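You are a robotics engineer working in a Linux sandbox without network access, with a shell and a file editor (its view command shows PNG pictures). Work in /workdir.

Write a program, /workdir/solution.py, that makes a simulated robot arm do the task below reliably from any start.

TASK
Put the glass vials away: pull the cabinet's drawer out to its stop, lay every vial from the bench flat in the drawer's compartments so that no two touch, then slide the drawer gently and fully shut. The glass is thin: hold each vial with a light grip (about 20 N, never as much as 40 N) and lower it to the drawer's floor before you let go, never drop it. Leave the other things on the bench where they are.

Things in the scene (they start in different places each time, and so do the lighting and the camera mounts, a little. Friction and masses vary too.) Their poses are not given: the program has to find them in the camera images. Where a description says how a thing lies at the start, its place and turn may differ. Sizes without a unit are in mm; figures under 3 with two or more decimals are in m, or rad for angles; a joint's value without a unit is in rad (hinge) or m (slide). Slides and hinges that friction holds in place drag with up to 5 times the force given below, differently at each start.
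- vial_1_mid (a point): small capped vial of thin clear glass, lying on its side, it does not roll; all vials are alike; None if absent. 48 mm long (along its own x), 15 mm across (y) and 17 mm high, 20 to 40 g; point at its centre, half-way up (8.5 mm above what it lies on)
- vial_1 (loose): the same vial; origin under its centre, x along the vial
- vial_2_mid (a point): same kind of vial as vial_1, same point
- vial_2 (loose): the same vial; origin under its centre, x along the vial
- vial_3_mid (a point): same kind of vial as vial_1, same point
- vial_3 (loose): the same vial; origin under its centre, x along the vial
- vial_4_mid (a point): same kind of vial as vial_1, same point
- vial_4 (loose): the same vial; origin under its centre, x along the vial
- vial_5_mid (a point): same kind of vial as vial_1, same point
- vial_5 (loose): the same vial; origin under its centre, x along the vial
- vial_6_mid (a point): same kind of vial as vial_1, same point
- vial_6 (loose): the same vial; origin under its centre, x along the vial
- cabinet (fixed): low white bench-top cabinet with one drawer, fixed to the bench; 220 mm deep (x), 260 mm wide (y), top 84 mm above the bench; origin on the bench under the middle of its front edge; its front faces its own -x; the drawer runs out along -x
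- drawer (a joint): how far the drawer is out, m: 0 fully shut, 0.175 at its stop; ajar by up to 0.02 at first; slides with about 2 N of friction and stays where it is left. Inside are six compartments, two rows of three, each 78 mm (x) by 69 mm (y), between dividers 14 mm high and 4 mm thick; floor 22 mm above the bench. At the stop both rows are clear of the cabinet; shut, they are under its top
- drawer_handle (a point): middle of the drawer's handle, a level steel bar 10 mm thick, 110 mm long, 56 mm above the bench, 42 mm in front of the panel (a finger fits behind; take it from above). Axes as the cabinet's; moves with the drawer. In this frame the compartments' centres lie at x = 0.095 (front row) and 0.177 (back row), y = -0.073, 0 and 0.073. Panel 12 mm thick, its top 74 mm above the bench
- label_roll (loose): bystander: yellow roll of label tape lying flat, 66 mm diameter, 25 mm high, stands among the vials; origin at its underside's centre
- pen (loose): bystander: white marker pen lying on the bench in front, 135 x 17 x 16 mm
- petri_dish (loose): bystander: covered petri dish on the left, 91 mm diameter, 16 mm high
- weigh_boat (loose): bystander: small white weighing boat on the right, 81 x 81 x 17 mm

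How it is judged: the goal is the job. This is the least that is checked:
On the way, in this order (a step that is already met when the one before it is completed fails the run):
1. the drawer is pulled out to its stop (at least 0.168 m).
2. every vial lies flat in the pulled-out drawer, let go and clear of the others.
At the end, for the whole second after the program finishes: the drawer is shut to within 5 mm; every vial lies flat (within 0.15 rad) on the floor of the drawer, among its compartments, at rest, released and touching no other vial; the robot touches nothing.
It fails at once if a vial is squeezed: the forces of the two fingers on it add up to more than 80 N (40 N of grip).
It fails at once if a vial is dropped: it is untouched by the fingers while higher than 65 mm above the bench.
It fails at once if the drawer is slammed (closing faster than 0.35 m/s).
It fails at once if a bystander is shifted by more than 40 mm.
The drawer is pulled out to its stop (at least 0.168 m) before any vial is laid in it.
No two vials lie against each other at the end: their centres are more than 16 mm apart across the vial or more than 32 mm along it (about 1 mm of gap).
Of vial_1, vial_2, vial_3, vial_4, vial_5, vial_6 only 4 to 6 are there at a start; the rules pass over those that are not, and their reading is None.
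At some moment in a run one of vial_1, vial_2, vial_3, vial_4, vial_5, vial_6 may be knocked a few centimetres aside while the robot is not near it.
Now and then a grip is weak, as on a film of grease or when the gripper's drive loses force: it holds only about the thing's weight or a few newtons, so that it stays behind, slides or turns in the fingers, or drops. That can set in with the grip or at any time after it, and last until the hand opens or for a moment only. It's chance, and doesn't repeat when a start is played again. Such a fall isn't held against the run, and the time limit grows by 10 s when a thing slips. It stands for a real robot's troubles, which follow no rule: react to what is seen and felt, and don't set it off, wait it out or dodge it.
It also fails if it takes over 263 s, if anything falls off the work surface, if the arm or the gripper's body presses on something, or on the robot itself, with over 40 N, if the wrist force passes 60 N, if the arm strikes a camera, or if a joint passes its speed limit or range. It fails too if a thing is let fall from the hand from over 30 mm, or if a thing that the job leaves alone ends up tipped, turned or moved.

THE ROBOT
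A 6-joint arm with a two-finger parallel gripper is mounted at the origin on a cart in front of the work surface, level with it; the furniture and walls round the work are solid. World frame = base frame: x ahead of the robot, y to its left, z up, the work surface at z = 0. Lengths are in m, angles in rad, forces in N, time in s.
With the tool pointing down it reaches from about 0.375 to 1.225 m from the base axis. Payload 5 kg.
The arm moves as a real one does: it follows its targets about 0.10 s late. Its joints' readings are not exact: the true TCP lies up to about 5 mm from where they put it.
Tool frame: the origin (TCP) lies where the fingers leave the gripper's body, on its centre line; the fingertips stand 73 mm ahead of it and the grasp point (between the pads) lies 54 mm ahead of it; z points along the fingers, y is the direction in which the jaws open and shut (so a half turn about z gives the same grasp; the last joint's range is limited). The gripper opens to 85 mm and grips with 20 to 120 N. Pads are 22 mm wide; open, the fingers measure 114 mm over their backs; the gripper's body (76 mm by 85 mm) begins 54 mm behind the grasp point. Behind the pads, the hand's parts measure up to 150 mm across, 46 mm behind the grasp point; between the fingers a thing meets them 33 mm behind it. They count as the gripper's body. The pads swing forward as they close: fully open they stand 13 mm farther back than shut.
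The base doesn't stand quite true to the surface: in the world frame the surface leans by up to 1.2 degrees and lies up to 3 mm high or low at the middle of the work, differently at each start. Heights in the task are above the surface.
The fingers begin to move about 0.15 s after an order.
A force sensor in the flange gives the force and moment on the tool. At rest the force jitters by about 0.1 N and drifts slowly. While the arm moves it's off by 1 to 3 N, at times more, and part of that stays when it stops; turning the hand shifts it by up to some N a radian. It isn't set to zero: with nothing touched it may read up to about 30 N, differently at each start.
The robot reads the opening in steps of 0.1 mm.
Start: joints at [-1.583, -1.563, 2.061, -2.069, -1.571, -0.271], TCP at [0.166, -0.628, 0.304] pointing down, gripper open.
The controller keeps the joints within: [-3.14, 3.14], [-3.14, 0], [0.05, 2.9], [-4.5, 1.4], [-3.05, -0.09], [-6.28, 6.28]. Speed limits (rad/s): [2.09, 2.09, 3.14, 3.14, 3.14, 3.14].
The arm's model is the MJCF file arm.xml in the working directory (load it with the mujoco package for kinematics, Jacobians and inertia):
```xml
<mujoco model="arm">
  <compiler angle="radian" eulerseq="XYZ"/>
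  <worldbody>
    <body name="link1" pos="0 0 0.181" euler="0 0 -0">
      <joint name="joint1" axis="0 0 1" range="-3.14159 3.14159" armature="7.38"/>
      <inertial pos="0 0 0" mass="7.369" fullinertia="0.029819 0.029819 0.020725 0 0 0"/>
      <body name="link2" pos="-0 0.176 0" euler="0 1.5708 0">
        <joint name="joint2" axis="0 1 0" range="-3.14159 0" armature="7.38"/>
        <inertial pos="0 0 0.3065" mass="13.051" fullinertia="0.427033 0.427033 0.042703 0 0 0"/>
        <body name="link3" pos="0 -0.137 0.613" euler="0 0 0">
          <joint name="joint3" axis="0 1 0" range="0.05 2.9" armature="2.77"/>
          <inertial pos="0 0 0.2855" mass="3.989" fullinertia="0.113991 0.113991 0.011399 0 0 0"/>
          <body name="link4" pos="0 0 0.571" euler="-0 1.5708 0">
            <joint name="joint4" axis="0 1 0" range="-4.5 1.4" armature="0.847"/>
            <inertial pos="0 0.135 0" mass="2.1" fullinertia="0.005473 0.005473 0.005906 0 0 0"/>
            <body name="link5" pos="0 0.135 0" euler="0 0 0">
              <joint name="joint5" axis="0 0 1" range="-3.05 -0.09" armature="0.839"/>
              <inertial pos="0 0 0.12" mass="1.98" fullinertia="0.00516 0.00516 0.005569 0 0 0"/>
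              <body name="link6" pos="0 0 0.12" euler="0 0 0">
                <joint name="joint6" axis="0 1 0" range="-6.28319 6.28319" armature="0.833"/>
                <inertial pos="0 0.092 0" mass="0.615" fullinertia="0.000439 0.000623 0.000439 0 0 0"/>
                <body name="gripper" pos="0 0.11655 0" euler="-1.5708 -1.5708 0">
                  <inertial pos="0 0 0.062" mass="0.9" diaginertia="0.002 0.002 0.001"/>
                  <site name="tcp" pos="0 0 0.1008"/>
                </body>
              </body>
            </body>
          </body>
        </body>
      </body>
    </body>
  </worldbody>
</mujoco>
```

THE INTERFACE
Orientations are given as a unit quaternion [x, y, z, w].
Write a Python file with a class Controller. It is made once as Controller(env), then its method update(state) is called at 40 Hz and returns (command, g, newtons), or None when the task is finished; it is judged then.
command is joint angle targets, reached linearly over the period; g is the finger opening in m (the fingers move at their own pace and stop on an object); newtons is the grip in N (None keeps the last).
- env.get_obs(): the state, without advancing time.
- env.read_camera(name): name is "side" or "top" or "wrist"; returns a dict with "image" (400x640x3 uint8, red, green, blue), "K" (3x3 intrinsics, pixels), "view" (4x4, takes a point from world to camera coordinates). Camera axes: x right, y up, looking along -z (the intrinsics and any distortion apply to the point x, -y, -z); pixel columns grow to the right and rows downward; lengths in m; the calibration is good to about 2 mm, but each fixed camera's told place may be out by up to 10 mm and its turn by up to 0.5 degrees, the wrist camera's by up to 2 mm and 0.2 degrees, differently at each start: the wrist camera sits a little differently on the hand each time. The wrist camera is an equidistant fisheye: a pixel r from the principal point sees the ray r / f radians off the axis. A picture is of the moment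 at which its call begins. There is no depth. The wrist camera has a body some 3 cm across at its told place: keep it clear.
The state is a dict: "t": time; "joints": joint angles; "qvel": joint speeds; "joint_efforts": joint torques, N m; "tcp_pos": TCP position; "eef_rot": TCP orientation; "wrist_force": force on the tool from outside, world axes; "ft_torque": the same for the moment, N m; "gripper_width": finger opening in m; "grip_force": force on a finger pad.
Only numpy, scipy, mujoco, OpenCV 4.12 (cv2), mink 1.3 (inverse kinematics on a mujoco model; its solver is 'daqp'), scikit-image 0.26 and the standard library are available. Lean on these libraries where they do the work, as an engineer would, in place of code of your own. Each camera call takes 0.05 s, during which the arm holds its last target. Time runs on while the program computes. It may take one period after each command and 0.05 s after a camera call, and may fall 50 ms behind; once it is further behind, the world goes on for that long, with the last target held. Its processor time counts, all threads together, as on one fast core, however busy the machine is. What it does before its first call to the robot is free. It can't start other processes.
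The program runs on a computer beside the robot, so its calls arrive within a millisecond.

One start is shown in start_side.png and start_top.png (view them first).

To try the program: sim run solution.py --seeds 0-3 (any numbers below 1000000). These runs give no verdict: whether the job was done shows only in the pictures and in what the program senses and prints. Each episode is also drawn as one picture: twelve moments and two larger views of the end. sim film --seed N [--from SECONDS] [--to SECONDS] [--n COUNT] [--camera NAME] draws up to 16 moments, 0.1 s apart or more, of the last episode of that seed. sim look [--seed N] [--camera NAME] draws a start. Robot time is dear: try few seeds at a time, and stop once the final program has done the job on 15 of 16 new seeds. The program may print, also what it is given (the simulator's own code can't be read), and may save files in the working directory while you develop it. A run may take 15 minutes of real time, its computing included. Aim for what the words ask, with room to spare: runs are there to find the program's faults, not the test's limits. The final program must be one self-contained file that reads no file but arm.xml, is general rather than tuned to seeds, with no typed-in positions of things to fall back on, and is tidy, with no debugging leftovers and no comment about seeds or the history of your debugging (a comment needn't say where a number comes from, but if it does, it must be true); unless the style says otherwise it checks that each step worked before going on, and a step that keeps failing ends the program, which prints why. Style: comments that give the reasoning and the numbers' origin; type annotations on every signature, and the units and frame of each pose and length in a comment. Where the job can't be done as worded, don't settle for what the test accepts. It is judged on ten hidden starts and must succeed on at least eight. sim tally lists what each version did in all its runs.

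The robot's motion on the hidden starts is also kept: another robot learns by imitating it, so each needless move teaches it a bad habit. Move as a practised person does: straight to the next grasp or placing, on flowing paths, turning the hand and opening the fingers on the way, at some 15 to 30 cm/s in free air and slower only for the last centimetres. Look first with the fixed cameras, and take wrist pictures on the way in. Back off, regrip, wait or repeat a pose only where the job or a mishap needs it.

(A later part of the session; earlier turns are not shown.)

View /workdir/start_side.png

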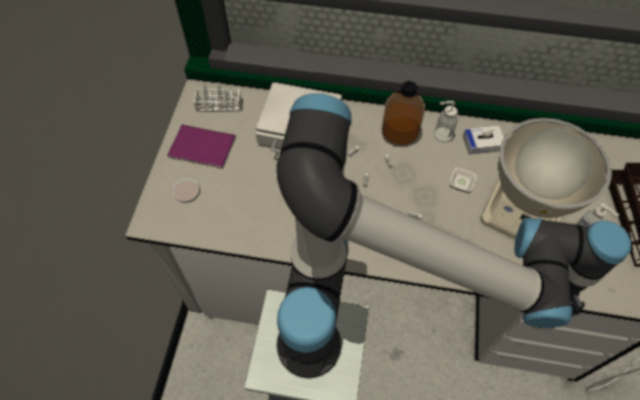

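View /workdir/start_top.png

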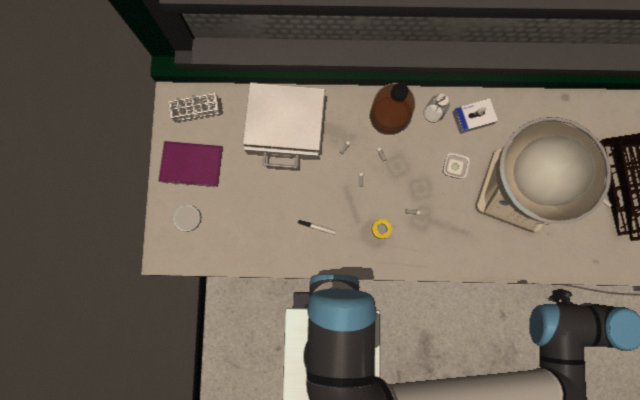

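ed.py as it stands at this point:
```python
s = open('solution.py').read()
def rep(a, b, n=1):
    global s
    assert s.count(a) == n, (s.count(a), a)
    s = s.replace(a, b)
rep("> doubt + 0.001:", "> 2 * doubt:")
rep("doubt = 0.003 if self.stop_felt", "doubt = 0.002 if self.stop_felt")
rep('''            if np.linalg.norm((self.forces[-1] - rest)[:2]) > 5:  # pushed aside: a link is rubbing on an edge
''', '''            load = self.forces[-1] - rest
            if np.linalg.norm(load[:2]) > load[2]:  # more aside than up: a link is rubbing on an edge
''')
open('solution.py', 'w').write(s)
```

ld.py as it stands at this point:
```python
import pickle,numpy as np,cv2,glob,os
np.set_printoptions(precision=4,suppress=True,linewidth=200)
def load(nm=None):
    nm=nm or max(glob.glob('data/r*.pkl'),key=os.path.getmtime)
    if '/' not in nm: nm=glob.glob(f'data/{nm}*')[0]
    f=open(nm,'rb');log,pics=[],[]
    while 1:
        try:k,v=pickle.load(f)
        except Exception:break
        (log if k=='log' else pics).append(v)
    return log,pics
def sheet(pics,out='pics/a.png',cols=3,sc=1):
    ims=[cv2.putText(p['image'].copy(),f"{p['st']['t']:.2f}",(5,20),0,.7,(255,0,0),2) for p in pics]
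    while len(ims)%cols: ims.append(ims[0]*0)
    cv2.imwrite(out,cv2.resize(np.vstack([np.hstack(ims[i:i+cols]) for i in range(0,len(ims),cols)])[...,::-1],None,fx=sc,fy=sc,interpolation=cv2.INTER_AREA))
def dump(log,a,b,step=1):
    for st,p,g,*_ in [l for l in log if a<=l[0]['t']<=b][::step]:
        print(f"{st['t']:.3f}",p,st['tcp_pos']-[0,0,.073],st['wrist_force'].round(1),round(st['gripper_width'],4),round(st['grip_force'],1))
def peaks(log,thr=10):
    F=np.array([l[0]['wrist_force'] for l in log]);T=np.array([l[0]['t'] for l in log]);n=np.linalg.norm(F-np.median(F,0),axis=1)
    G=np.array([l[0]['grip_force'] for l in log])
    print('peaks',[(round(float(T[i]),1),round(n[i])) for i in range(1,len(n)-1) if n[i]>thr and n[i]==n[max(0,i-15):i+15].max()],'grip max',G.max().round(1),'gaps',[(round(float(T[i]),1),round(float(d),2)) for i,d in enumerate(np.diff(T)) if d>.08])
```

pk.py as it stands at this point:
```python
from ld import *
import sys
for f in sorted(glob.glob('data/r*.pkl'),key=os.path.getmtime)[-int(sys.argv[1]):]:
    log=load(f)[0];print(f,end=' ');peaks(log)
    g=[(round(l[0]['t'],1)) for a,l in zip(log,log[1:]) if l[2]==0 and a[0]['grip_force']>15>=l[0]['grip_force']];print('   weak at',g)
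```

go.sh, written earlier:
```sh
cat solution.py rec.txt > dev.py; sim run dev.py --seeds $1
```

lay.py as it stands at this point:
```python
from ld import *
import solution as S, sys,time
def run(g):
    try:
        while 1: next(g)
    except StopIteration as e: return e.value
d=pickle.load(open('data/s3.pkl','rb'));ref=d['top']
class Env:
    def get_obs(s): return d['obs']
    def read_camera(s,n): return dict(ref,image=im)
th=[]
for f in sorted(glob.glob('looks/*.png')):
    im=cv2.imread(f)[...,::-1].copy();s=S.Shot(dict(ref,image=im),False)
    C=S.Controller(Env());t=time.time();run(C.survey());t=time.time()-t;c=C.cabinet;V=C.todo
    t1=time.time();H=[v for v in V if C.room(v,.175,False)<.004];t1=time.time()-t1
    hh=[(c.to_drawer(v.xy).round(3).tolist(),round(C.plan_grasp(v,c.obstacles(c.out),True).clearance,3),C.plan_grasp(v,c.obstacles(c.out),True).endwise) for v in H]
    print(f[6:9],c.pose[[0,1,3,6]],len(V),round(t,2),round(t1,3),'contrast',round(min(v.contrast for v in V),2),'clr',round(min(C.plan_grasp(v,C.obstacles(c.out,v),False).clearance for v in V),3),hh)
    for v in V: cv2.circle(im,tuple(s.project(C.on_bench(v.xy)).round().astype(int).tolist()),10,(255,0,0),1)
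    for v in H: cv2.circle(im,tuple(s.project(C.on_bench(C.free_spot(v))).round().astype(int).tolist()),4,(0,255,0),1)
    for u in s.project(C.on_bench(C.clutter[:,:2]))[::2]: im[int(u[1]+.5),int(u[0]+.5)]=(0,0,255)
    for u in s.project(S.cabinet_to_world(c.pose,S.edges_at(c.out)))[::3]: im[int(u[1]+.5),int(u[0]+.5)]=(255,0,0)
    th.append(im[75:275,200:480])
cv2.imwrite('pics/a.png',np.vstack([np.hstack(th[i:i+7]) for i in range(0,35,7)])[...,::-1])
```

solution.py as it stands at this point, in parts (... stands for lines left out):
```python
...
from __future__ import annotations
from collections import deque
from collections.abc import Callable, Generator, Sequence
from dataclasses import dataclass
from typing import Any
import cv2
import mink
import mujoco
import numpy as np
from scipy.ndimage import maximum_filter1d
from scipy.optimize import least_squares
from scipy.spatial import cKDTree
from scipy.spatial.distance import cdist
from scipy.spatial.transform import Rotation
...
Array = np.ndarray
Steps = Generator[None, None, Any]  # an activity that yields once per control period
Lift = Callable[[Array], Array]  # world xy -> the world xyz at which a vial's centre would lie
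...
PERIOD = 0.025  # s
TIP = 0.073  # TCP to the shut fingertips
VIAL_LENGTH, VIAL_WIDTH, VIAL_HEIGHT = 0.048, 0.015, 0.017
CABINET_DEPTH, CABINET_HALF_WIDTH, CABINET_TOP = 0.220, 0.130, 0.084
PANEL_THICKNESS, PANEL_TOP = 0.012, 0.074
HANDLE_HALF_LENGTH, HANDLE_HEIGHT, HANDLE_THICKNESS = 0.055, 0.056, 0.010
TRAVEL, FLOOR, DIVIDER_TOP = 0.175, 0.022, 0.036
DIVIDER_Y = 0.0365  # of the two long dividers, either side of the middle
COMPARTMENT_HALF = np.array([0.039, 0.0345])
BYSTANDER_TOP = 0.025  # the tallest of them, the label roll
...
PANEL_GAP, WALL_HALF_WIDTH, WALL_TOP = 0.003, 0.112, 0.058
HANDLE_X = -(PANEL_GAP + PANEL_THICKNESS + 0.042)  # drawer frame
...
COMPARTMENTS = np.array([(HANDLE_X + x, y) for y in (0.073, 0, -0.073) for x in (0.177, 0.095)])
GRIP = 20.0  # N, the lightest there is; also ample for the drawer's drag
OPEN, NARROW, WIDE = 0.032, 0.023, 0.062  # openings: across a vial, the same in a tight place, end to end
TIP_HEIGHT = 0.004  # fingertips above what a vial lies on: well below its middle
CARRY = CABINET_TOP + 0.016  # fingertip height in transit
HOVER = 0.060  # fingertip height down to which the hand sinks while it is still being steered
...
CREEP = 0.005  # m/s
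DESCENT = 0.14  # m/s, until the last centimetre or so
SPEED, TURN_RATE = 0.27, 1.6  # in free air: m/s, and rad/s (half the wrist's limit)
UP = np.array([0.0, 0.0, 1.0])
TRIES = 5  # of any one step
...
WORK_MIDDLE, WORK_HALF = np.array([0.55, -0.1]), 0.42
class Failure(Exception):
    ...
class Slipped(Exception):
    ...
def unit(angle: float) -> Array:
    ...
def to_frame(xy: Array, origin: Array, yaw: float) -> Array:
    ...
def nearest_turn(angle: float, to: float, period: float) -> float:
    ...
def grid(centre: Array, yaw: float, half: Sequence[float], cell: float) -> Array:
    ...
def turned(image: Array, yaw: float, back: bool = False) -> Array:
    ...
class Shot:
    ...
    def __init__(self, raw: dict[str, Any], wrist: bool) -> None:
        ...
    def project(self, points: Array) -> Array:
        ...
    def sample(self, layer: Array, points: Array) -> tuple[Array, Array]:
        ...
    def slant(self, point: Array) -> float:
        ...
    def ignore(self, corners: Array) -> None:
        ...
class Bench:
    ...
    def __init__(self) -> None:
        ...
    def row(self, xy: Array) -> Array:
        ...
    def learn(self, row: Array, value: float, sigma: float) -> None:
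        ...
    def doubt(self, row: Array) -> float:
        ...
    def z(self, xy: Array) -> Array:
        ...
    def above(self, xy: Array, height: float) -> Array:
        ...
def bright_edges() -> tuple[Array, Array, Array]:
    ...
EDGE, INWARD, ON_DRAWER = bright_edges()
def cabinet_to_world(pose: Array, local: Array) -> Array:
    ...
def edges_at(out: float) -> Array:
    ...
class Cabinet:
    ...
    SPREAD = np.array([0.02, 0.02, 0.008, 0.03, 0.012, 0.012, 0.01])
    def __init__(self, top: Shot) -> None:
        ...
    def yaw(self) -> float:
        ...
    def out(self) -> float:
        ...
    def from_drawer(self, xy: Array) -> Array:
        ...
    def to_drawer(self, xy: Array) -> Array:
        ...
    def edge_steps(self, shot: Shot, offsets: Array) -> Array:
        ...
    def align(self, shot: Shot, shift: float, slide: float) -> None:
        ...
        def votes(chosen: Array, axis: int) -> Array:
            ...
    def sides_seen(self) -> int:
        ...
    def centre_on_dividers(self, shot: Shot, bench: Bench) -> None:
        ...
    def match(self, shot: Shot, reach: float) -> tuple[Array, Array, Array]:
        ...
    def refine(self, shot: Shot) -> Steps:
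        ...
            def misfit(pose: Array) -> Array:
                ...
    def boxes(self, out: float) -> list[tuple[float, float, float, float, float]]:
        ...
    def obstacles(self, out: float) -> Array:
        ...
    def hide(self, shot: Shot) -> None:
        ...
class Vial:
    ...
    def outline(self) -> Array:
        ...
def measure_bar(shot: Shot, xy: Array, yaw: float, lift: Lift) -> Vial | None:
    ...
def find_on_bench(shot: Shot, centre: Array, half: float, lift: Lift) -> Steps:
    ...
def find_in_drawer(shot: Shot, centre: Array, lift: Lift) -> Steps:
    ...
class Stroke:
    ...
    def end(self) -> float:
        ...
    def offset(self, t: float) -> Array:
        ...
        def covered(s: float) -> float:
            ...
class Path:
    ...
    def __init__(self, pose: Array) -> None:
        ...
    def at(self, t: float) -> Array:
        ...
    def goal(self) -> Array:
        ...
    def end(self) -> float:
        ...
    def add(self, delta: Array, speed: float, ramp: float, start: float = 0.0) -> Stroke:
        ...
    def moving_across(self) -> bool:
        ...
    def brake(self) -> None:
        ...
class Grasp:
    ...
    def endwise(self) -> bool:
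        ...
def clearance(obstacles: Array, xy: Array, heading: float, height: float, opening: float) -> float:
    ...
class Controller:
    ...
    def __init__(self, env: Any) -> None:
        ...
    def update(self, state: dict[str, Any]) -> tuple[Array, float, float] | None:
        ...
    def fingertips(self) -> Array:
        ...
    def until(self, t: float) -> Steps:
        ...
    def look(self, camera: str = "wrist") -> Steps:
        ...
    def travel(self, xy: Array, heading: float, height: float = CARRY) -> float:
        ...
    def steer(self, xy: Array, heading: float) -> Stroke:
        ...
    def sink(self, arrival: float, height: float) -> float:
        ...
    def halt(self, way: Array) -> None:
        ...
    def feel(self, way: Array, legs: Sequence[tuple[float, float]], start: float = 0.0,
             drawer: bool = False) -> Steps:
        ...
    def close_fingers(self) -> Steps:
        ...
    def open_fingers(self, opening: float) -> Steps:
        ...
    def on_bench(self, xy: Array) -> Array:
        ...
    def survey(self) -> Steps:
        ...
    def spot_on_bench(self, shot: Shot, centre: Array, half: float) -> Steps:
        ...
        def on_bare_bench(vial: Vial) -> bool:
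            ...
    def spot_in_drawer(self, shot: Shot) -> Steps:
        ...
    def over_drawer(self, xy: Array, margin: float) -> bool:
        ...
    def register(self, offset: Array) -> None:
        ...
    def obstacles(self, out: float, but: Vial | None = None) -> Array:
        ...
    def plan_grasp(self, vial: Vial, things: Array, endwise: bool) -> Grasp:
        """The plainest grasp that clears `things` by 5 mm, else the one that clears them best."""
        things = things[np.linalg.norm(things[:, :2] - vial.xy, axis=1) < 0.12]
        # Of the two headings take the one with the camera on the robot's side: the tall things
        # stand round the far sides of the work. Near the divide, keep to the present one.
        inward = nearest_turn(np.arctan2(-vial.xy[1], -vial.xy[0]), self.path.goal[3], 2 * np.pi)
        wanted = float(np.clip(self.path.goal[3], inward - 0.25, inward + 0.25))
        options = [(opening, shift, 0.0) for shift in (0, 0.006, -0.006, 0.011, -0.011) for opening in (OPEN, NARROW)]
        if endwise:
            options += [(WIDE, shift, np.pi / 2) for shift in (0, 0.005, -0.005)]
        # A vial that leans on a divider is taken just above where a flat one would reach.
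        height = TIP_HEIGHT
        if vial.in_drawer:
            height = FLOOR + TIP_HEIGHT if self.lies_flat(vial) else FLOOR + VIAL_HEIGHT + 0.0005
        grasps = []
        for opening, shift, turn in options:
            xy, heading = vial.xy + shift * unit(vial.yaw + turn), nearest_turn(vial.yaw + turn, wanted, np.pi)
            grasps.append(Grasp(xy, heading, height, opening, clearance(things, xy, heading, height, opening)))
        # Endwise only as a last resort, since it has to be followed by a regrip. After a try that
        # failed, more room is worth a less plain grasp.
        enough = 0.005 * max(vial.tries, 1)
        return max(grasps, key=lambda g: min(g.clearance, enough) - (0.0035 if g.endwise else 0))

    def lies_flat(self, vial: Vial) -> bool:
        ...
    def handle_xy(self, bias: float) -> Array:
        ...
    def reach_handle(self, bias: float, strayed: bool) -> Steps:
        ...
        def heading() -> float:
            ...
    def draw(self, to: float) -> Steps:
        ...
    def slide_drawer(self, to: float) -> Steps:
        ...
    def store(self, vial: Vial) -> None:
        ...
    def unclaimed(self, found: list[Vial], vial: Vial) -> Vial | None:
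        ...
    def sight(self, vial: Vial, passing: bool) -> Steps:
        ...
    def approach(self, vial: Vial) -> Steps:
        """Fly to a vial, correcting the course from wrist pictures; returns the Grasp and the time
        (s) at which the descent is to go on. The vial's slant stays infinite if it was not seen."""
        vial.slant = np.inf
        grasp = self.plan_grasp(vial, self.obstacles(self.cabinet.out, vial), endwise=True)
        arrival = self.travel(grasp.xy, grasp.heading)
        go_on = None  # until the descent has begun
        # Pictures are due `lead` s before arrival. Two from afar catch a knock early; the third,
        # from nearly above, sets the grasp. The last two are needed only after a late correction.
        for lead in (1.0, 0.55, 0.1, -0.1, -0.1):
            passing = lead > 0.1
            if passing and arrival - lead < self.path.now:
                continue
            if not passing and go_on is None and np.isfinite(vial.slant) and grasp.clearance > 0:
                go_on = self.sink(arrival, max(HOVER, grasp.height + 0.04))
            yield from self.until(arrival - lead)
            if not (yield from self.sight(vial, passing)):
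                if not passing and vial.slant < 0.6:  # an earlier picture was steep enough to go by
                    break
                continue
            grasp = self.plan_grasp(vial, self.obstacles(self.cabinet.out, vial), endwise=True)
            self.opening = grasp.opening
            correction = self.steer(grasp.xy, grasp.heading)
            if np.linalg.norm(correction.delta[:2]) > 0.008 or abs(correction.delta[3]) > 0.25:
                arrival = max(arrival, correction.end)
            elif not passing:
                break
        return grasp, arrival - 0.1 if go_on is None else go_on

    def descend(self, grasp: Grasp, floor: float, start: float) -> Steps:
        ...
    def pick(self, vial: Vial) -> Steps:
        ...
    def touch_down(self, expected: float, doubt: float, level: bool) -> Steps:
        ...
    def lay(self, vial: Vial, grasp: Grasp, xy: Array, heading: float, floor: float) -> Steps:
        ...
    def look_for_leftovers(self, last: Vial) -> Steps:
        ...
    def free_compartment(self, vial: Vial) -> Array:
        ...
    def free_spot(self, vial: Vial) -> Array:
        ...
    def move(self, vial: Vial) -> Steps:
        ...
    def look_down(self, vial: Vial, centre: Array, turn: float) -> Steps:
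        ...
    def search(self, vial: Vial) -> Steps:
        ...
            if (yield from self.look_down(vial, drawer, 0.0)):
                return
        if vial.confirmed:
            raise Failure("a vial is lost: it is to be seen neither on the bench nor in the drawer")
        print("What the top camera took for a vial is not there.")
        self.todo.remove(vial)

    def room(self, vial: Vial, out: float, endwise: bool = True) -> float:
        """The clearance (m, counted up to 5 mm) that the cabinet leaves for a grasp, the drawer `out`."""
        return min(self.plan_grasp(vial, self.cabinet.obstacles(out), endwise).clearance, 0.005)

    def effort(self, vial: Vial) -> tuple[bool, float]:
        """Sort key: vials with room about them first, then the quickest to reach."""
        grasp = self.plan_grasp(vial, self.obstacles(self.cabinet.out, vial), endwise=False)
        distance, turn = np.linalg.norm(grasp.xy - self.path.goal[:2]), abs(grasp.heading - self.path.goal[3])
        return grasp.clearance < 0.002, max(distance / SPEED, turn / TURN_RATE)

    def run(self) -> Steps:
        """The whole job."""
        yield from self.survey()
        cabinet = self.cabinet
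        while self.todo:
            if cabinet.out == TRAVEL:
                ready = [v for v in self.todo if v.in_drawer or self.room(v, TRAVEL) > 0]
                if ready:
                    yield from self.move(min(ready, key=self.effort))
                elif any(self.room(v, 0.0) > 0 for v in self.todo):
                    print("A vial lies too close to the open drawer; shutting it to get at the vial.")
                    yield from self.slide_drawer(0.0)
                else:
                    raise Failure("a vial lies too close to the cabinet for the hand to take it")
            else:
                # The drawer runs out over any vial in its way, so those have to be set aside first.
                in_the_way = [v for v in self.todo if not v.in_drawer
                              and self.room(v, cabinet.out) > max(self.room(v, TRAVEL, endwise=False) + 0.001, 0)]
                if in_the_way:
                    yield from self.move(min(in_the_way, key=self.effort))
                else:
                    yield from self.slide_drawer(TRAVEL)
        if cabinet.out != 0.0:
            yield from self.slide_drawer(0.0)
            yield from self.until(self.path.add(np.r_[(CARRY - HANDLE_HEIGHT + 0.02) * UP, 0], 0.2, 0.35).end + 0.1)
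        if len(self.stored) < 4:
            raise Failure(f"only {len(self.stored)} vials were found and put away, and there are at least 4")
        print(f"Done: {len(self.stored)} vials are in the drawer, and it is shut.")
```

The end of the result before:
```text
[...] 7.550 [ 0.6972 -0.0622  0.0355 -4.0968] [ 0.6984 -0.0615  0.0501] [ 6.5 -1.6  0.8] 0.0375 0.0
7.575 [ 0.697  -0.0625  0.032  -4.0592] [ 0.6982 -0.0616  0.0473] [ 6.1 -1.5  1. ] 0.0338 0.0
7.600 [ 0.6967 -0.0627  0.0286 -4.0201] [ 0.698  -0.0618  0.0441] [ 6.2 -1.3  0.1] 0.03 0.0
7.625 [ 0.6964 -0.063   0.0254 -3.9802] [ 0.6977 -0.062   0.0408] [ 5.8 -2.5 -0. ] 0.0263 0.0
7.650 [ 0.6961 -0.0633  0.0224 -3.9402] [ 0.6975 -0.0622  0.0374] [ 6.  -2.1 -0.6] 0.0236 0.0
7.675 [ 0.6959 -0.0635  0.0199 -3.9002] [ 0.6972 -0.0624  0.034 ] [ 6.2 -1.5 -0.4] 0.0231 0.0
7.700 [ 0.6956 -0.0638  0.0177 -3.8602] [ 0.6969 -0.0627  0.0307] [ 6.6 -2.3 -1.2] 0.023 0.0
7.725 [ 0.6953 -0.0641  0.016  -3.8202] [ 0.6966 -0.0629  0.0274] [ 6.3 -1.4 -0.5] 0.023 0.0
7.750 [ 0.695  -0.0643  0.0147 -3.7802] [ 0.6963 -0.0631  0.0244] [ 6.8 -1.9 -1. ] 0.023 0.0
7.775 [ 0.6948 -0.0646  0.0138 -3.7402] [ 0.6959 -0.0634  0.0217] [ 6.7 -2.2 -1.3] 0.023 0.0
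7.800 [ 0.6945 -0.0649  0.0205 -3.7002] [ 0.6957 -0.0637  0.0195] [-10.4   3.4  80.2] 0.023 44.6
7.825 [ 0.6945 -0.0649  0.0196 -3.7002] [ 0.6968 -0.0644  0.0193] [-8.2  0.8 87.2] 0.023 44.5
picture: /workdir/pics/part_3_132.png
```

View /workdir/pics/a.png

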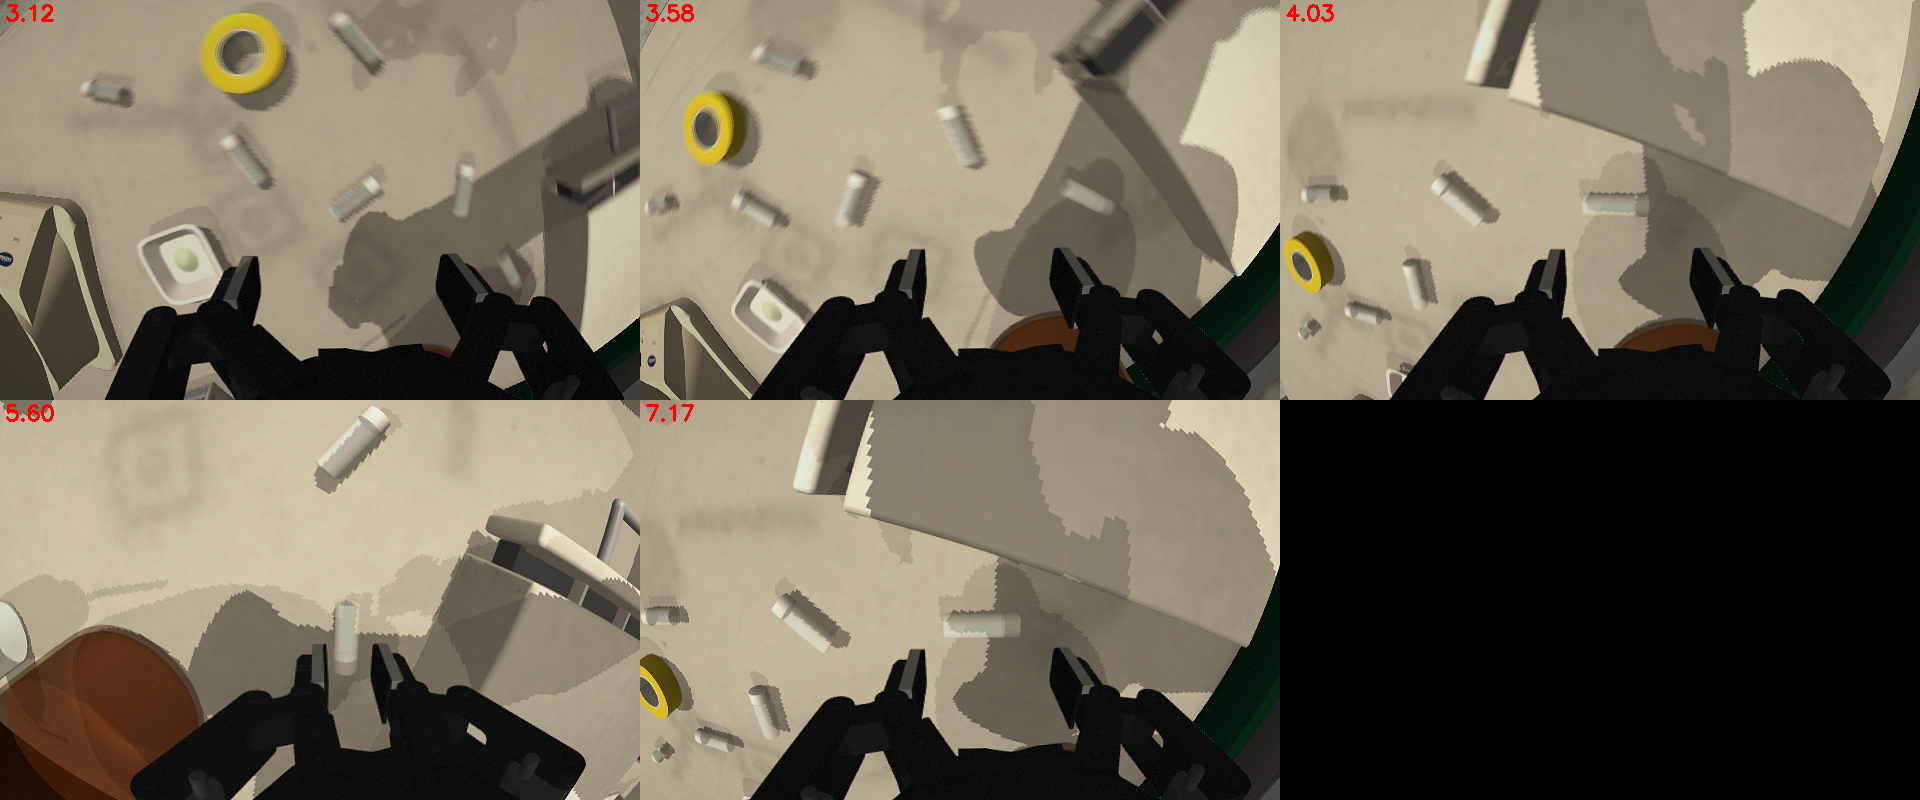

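```bash
cd /workdir && cat > ed.py <<'EOF'
s = open('solution.py').read()
def rep(a, b, n=1):
    global s
    assert s.count(a) == n, (s.count(a), a)
    s = s.replace(a, b)
rep('''        """The plainest grasp that clears `things` by 5 mm, else the one that clears them best."""''',
'''        """The plainest grasp, across the vial or `endwise`, that clears `things` (world x, y, height)
        by 5 mm, else the one that clears them best."""''')
rep("            options += [(WIDE", "            options = [(WIDE")
rep('''        # Endwise only as a last resort, since it has to be followed by a regrip. After a try that
        # failed, more room is worth a less plain grasp.
        enough = 0.005 * max(vial.tries, 1)
        return max(grasps, key=lambda g: min(g.clearance, enough) - (0.0035 if g.endwise else 0))
''', '''        return max(grasps, key=lambda g: min(g.clearance, 0.005))

    def best_grasp(self, vial: Vial, things: Array) -> Grasp:
        """A grasp across the vial, or else, as a last resort that needs a regrip, an endwise one."""
        across = self.plan_grasp(vial, things, endwise=False)
        if across.clearance > 0.002 * max(vial.tries, 1):  # ask for more after each try that failed
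            return across
        return max(across, self.plan_grasp(vial, things, endwise=True), key=lambda g: g.clearance)
''')
rep('''        grasp = self.plan_grasp(vial, self.obstacles(self.cabinet.out, vial), endwise=True)
        arrival =''', '''        grasp = self.best_grasp(vial, self.obstacles(self.cabinet.out, vial))
        arrival =''')
rep('''            grasp = self.plan_grasp(vial, self.obstacles(self.cabinet.out, vial), endwise=True)
''', '''            # Changing the kind of grasp costs a quarter turn, so keep to it while it fits at all.
            things = self.obstacles(self.cabinet.out, vial)
            grasp = self.plan_grasp(vial, things, grasp.endwise)
            if grasp.clearance < 0.001:
                grasp = self.best_grasp(vial, things)
''')
rep('''                arrival = max(arrival, correction.end)
            elif not passing:
                break
        return grasp, arrival - 0.1 if go_on is None else go_on
''', '''                arrival = max(arrival, correction.end)
            elif not passing:
                break
        # The hand has to be over the vial, and turned to it, before it goes further down.
        return grasp, max(go_on or 0.0, arrival - 0.1)
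''')
rep('''    def room(self, vial: Vial, out: float, endwise: bool = True) -> float:
        """The clearance (m, counted up to 5 mm) that the cabinet leaves for a grasp, the drawer `out`."""
        return min(self.plan_grasp(vial, self.cabinet.obstacles(out), endwise).clearance, 0.005)
''', '''    def room(self, vial: Vial, out: float, across_only: bool = False) -> float:
        """The clearance (m, counted up to 5 mm) that the cabinet leaves for a grasp, the drawer `out`."""
        things = self.cabinet.obstacles(out)
        grasp = self.plan_grasp(vial, things, endwise=False) if across_only else self.best_grasp(vial, things)
        return min(grasp.clearance, 0.005)
''')
rep("self.room(v, TRAVEL, endwise=False)", "self.room(v, TRAVEL, across_only=True)")
open('solution.py', 'w').write(s)
EOF
python ed.py; sed -i 's/C.room(v,.175,False)/C.room(v,.175,True)/; s/C.plan_grasp(v,c.obstacles(c.out),True)/C.best_grasp(v,c.obstacles(c.out))/g' lay.py; python lay.py | grep '\[('; python -c "
from ld import *
log,pics=load('r27221_223');p=pics[-1];V=np.array(p['view']);print(-V[:3,:3].T@V[:3,3]-p['st']['tcp_pos']+[0,0,.073])"; grep -n "in_the_way = " -B3 -A8 solution.py
```

```text
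108 [ 0.7097  0.0541 -0.05    0.001 ] 6 0.5 0.016 contrast 0.06 clr 0.018 [([-0.059, -0.15], 0.018, False)]
110 [0.643 0.076 0.    0.002] 5 0.57 0.014 contrast 0.04 clr 0.018 [([-0.084, -0.092], 0.018, False)]
119 [ 0.6855  0.1162 -0.075   0.009 ] 6 0.8 0.023 contrast 0.06 clr 0.013 [([-0.073, -0.116], 0.013, False)]
128 [0.657 0.077 0.    0.   ] 5 0.54 0.012 contrast 0.04 clr 0.004 [([-0.148, -0.156], 0.05, False)]
129 [0.5743 0.0587 0.1    0.011 ] 3 0.82 0.011 contrast 0.07 clr 0.026 [([-0.162, -0.11], 0.05, False)]
132 [0.6239 0.143  0.075  0.013 ] 6 0.64 0.015 contrast 0.1 clr -0.003 [([0.094, -0.182], 0.006, True)]
[-0.0453  0.0646  0.143 ]
1257-                    raise Failure("a vial lies too close to the cabinet for the hand to take it")
1258-            else:
1259-                # The drawer runs out over any vial in its way, so those have to be set aside first.
1260:                in_the_way = [v for v in self.todo if not v.in_drawer
1261-                              and self.room(v, cabinet.out) > max(self.room(v, TRAVEL, across_only=True) + 0.001, 0)]
1262-                if in_the_way:
1263-                    yield from self.move(min(in_the_way, key=self.effort))
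1264-                else:
1265-                    yield from self.slide_drawer(TRAVEL)
1266-        if cabinet.out != 0.0:
1267-            yield from self.slide_drawer(0.0)
1268-            yield from self.until(self.path.add(np.r_[(CARRY - HANDLE_HEIGHT + 0.02) * UP, 0], 0.2, 0.35).end + 0.1)
```

```bash
cd /workdir && cat > ed.py <<'EOF'
s = open('solution.py').read()
def rep(a, b, n=1):
    global s
    assert s.count(a) == n, (s.count(a), a)
    s = s.replace(a, b)
a = s.index('    def room(self'); b = s.index('    def effort(')
s = s[:a] + '''    def room(self, vial: Vial, out: float) -> float:
        """The clearance (m, counted up to 5 mm) that the cabinet leaves for a grasp, the drawer `out`.
        That of an endwise grasp counts half, since a plain one is to be preferred."""
        grasp = self.best_grasp(vial, self.cabinet.obstacles(out))
        return min(grasp.clearance, 0.005) / (2 if grasp.endwise else 1)

''' + s[b:]
rep("self.room(v, TRAVEL, across_only=True)", "self.room(v, TRAVEL)")
open('solution.py', 'w').write(s)
EOF
python ed.py; sed -i 's/C.room(v,.175,True)/C.room(v,.175)/' lay.py;  sh go.sh 132 2>&1 | grep -v sight; python pk.py 1
```

```text
seed 132: ran (75.53 s)
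  peaks (forces smoothed over 0.04 s; joint_speed as a share of its limit): {'wrist_N': 25.92, 'joint_speed': 0.6}
  printed:
    data/r27472_345.pkl
      4.2-4.8 feel empty False h=43.9 legs [40.6] plane [0.0023 0.0014 0.0057]  
      5.2 grip 0.0090 27.5
      5.2-8.7 feel drawer True h=39.2 legs [145. 152. 167.] plane [0.0023 0.0014 0.0057] out -0.1743 [ 0.6013  0.1149 -0.0002  0.1174  0.0077 -0.0088  0.016 ]
      10.8-13.5 feel empty True h=0.7 legs [50. 72.] plane [0.0021 0.0056 0.0058]  
      13.9 grip 0.0143 25.7
      16.0-18.9 feel held True h=23.1 legs [22.3 28.4 59. ] plane [0.0031 0.0052 0.0024]  
      21.6-22.7 feel empty False h=4.3 legs [54.1 56.1] plane [ 0.0028  0.0067 -0.0052]  
      23.0 grip 0.0143 23.6
      25.0-26.9 feel held True h=25.9 legs [24.7 30.4 58.9] plane [ 0.0028  0.0067 -0.0052]  
      30.0-31.1 feel empty False h=4.3 legs [54.1 56.1] plane [ 0.0029  0.0074 -0.0056]  
      31.4 grip 0.0143 23.6
      33.4-34.9 feel held True h=26.1 legs [27.  32.3 58.9] plane [ 0.0029  0.0074 -0.0056]  
      37.3-38.4 feel empty False h=4.2 legs [54. 56.] plane [ 0.0029  0.0074 -0.0055]  
      38.8 grip 0.0143 23.6
      41.0-42.5 feel held True h=26.0 legs [27.  32.3 58.9] plane [ 0.0029  0.0074 -0.0055]  
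      47.3-48.5 feel empty False h=4.2 legs [54. 56.] plane [ 0.0029  0.0074 -0.0056]  
      48.9 grip 0.0143 23.6
      51.4-53.0 feel held True h=26.1 legs [26.4 31.9 58.9] plane [ 0.0029  0.0074 -0.0056]  
      54.9-56.2 feel empty False h=4.2 legs [94. 96.] plane [ 0.0029  0.0075 -0.0056]  
      56.6 grip 0.0463 21.5
      57.9-60.6 feel held True h=8.6 legs [31.8 80.8] plane [ 0.0029  0.0075 -0.0056]  
      62.5-63.6 feel empty False h=4.2 legs [54. 56.] plane [ 0.0029  0.0075 -0.0056]  
      64.0 grip 0.0143 23.7
      66.0-67.6 feel held True h=25.9 legs [26.7 32.1 58.9] plane [ 0.0029  0.0075 -0.0056]  
      69.4-70.2 feel empty False h=44.7 legs [60.] plane [ 0.0029  0.0079 -0.0056]  
      70.5 grip 0.0091 26.7
      70.5-73.1 feel drawer True h=40.0 legs [169.2 171.2 181.2] plane [ 0.0029  0.0079 -0.0056] out 0.0007 [ 0.6021  0.114  -0.0002  0.1174  0.0077 -0.0088  0.1732]
    Done: 6 vials are in the drawer, and it is shut.
seed 132 drawn, picture: /workdir/pics/film_27_132.png
1 run
data/r27472_345.pkl peaks [(5.2, 19), (7.8, 12), (8.8, 27), (13.5, 15), (56.5, 10), (60.6, 13), (70.7, 17), (72.2, 11), (73.2, 23)] grip max 30.0 gaps []
   weak at [57.5]
```

```bash
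cd /workdir && python -c "
from ld import *
log,pics=load('r27472_345');dump(log,56.2,58.2,3);dump(log,60.2,61.2,2);dump(log,8.4,9.0);sheet([p for p in pics if 42<p['st']['t']<63])
"
```

View /workdir/pics/a.png

```text
56.200 [ 0.6974 -0.0654  0.0078 -4.2707] [ 0.6974 -0.0654  0.0082] [ 6.  -1.3 -0.1] 0.062 0.0
56.275 [ 0.6974 -0.0654  0.0078 -4.2707] [ 0.6974 -0.0654  0.0079] [ 6.  -1.5 -0.1] 0.062 0.0
56.350 [ 0.6974 -0.0654  0.0078 -4.2707] [ 0.6974 -0.0654  0.0078] [ 6.2 -0.8  0.3] 0.062 0.0
56.425 [ 0.6974 -0.0654  0.0078 -4.2707] [ 0.6974 -0.0654  0.0078] [ 6.2 -1.3  0.1] 0.0595 0.0
56.500 [ 0.6974 -0.0654  0.0078 -4.2707] [ 0.6974 -0.0654  0.0078] [ 6.3 -1.1  0.1] 0.0489 0.0
56.575 [ 0.6974 -0.0654  0.0078 -4.2707] [ 0.6976 -0.0654  0.008 ] [ 6.6 -1.6  2.2] 0.0463 21.5
56.650 [ 0.6974 -0.0654  0.0084 -4.2707] [ 0.6976 -0.0654  0.008 ] [ 6.5 -1.2  2.5] 0.0463 21.5
56.725 [ 0.6974 -0.0654  0.0119 -4.2707] [ 0.6974 -0.0654  0.0082] [ 6.1 -1.  -0.8] 0.0463 21.3
56.800 [ 0.6974 -0.0654  0.0203 -4.2707] [ 0.6972 -0.0653  0.0102] [ 5.7 -1.8 -1.5] 0.0463 21.3
56.875 [ 0.6974 -0.0654  0.033  -4.2707] [ 0.6971 -0.0653  0.016 ] [ 5.8 -2.3 -2.3] 0.0463 21.3
56.950 [ 0.6974 -0.0657  0.0478 -4.2707] [ 0.6971 -0.0653  0.0264] [ 5.9 -1.7 -2. ] 0.0463 21.3
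57.025 [ 0.6974 -0.0664  0.0628 -4.2707] [ 0.6973 -0.0655  0.0401] [ 5.8 -1.  -1.2] 0.0463 21.3
57.100 [ 0.6974 -0.0676  0.0777 -4.2707] [ 0.6974 -0.0661  0.055 ] [ 6.3 -1.6 -0.7] 0.0463 21.3
57.175 [ 0.6974 -0.0693  0.0906 -4.2707] [ 0.6975 -0.067   0.07  ] [ 6.  -2.  -1.1] 0.0463 21.3
57.250 [ 0.6974 -0.0714  0.0993 -4.2707] [ 0.6976 -0.0685  0.0839] [ 5.9 -2.5  0.5] 0.0463 21.3
57.325 [ 0.6974 -0.0736  0.1032 -4.2707] [ 0.6977 -0.0704  0.0948] [ 5.7 -2.2  0.9] 0.0463 21.3
57.400 [ 0.6974 -0.0758  0.1039 -4.2707] [ 0.6977 -0.0726  0.1012] [ 5.7 -1.8 -0.4] 0.0463 21.3
57.475 [ 0.6974 -0.0776  0.1035 -4.2707] [ 0.6976 -0.0747  0.1035] [ 6.5 -1.7  0.2] 0.0468 6.5
57.550 [ 0.6974 -0.079   0.1015 -4.2707] [ 0.6975 -0.0767  0.1038] [ 5.8 -1.9 -0. ] 0.0469 2.3
57.625 [ 0.6974 -0.0799  0.0969 -4.2707] [ 0.6975 -0.0783  0.1025] [ 6.8 -1.8 -0. ] 0.046 25.4
57.700 [ 0.6974 -0.0803  0.0906 -4.2707] [ 0.6975 -0.0794  0.0992] [ 6.1 -2.2  0.3] 0.046 25.4
57.775 [ 0.6974 -0.0804  0.0839 -4.2707] [ 0.6975 -0.0801  0.0938] [ 5.6 -2.1  0.3] 0.046 25.4
57.850 [ 0.6974 -0.0804  0.0772 -4.2707] [ 0.6975 -0.0803  0.0873] [ 5.6 -2.3 -0.5] 0.046 25.4
57.925 [ 0.6974 -0.0804  0.0708 -4.2707] [ 0.6974 -0.0804  0.0806] [ 5.6 -2.  -1.1] 0.046 25.4
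58.000 [ 0.6974 -0.0804  0.0647 -4.2707] [ 0.6974 -0.0804  0.0741] [ 6.5 -1.9 -0.2] 0.046 25.4
58.075 [ 0.6974 -0.0804  0.0583 -4.2707] [ 0.6974 -0.0804  0.0678] [ 6.4 -1.9 -0.6] 0.046 25.4
58.150 [ 0.6974 -0.0804  0.0512 -4.2707] [ 0.6974 -0.0804  0.0615] [ 5.6 -1.3 -0.6] 0.046 25.4
60.200 [ 0.6974 -0.0804  0.0148 -4.2707] [ 0.6974 -0.0804  0.0159] [ 6.1 -1.7 -1.3] 0.046 25.4
60.250 [ 0.6974 -0.0804  0.0143 -4.2707] [ 0.6974 -0.0804  0.0154] [ 5.9 -1.4 -1.1] 0.046 25.4
60.300 [ 0.6974 -0.0804  0.0138 -4.2707] [ 0.6974 -0.0804  0.0149] [ 6.1 -1.6 -0.9] 0.046 25.4
60.350 [ 0.6974 -0.0804  0.0133 -4.2707] [ 0.6974 -0.0804  0.0144] [ 6.2 -1.  -0.8] 0.046 25.4
60.400 [ 0.6974 -0.0804  0.0128 -4.2707] [ 0.6974 -0.0804  0.0139] [ 6.1 -1.1 -1. ] 0.046 25.4
60.450 [ 0.6974 -0.0804  0.0123 -4.2707] [ 0.6974 -0.0804  0.0134] [ 5.9 -1.5 -0.6] 0.046 25.4
60.500 [ 0.6974 -0.0804  0.0118 -4.2707] [ 0.6974 -0.0804  0.0129] [ 5.8 -1.3 -0.8] 0.046 25.4
60.550 [ 0.6974 -0.0804  0.0135 -4.2707] [ 0.6974 -0.0804  0.0125] [ 3.9 -1.6  8.4] 0.046 26.3
60.600 [ 0.6974 -0.0804  0.0126 -4.2707] [ 0.6977 -0.0805  0.0126] [ 4.8 -1.5  5.1] 0.046 26.0
60.650 [ 0.6974 -0.0804  0.0126 -4.2707] [ 0.6975 -0.0804  0.0127] [ 6.1 -1.5 -0.5] 0.046 25.5
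60.700 [ 0.6974 -0.0804  0.0126 -4.2707] [ 0.6975 -0.0804  0.0127] [ 5.8 -1.7  0.3] 0.046 25.5
60.750 [ 0.6974 -0.0804  0.0126 -4.2707] [ 0.6974 -0.0804  0.0127] [ 5.7 -1.9 -0.2] 0.0484 0.0
60.800 [ 0.6974 -0.0804  0.0126 -4.2707] [ 0.6974 -0.0804  0.0126] [ 5.7 -1.5 -0.1] 0.0554 0.0
60.850 [ 0.6974 -0.0804  0.0126 -4.2707] [ 0.6974 -0.0804  0.0126] [ 6.  -1.5 -0.3] 0.0615 0.0
60.900 [ 0.6974 -0.0804  0.0132 -4.2707] [ 0.6974 -0.0804  0.0126] [ 6.1 -1.5 -0.4] 0.062 0.0
60.950 [ 0.6974 -0.0804  0.0151 -4.2707] [ 0.6974 -0.0804  0.0127] [ 6.  -1.5 -0.4] 0.062 0.0
61.000 [ 0.6974 -0.0804  0.019  -4.2707] [ 0.6973 -0.0804  0.0133] [ 5.5 -1.6 -1. ] 0.062 0.0
61.050 [ 0.6974 -0.0804  0.0251 -4.2706] [ 0.6972 -0.0803  0.015 ] [ 6.1 -1.4 -1.3] 0.062 0.0
61.100 [ 0.6974 -0.0804  0.0332 -4.2685] [ 0.6972 -0.0803  0.0184] [ 6.1 -1.8 -1.7] 0.062 0.0
61.150 [ 0.6974 -0.0804  0.0426 -4.2607] [ 0.6971 -0.0803  0.0238] [ 6.8 -2.2 -1.3] 0.062 0.0
61.200 [ 0.6974 -0.0804  0.0526 -4.2441] [ 0.6972 -0.0803  0.0313] [ 5.7 -1.1 -1.6] 0.062 0.0
8.400 [ 0.371   0.0887  0.0417 -1.4534] [0.3724 0.0887 0.0423] [17.6  3.1 -0.9] 0.009 27.3
8.425 [ 0.3709  0.0887  0.0417 -1.4534] [0.3723 0.0887 0.0423] [17.3  2.9 -1.3] 0.009 27.3
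8.450 [ 0.3708  0.0887  0.0417 -1.4534] [0.3722 0.0887 0.0423] [17.5  2.8 -0.7] 0.009 27.3
8.475 [ 0.3706  0.0887  0.0417 -1.4534] [0.3721 0.0887 0.0423] [17.5  2.7 -0.7] 0.009 27.3
8.500 [ 0.3705  0.0887  0.0417 -1.4534] [0.3719 0.0887 0.0423] [17.4  2.7 -0.9] 0.009 27.3
8.525 [ 0.3704  0.0886  0.0417 -1.4534] [0.3718 0.0887 0.0423] [17.2  2.1 -0.9] 0.009 27.3
8.550 [ 0.3703  0.0886  0.0417 -1.4534] [0.3717 0.0886 0.0423] [17.1  2.3 -0.7] 0.009 27.3
8.575 [ 0.3701  0.0886  0.0417 -1.4534] [0.3716 0.0886 0.0423] [17.1  2.5 -0.9] 0.009 27.3
8.600 [ 0.37    0.0886  0.0417 -1.4534] [0.3714 0.0886 0.0423] [20.6  2.9 -3.6] 0.009 27.1
8.625 [ 0.3725  0.0889  0.0417 -1.4534] [0.3714 0.0886 0.0423] [24.3  3.1 -8.9] 0.009 26.6
8.650 [ 0.3716  0.0888  0.0417 -1.4534] [0.3714 0.0886 0.0423] [ 27.1   3.  -13. ] 0.009 26.3
8.675 [ 0.3716  0.0888  0.0417 -1.4534] [0.3715 0.0887 0.0423] [19.   0.7 -6.3] 0.009 26.8
8.700 [ 0.3716  0.0888  0.0417 -1.4534] [0.3717 0.0887 0.0422] [ 2.4  1.2 13.7] 0.009 28.8
8.725 [ 0.3716  0.0888  0.0417 -1.4534] [0.3718 0.0887 0.0421] [-3.6  1.4 24.2] 0.009 30.0
8.750 [ 0.3716  0.0888  0.0417 -1.4534] [0.3719 0.0887 0.0421] [-3.5  2.6 24.6] 0.009 30.0
8.775 [ 0.3716  0.0888  0.0417 -1.4534] [0.372  0.0887 0.0421] [-3.3  2.3 24.2] 0.009 30.0
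8.800 [ 0.3716  0.0888  0.0417 -1.4534] [0.372  0.0887 0.0421] [-3.6  1.9 24. ] 0.009 30.0
8.825 [ 0.3716  0.0888  0.0417 -1.4534] [0.372  0.0887 0.0421] [ 6.9 -1.1 -1.1] 0.0114 0.0
8.850 [ 0.3716  0.0888  0.0417 -1.4534] [0.3719 0.0888 0.0419] [ 6.8 -1.1 -0.6] 0.0149 0.0
8.875 [ 0.3716  0.0888  0.0417 -1.4534] [0.3718 0.0888 0.0418] [ 7.2 -0.9 -0.6] 0.0186 0.0
8.900 [ 0.3716  0.0888  0.0417 -1.4534] [0.3717 0.0888 0.0417] [ 6.5 -0.6 -0.5] 0.0223 0.0
8.925 [ 0.3716  0.0888  0.0417 -1.4534] [0.3717 0.0888 0.0417] [ 7.5 -0.8 -0.4] 0.026 0.0
8.950 [ 0.3716  0.0888  0.0417 -1.4534] [0.3716 0.0888 0.0417] [ 7.1 -0.7 -0.4] 0.0298 0.0
8.975 [ 0.3716  0.0888  0.0417 -1.4534] [0.3717 0.0888 0.0417] [ 7.4 -1.1 -0.2] 0.0316 0.0
9.000 [ 0.3716  0.0888  0.0418 -1.4534] [0.3716 0.0888 0.0417] [ 7.2 -0.8 -0.5] 0.0319 0.0
```

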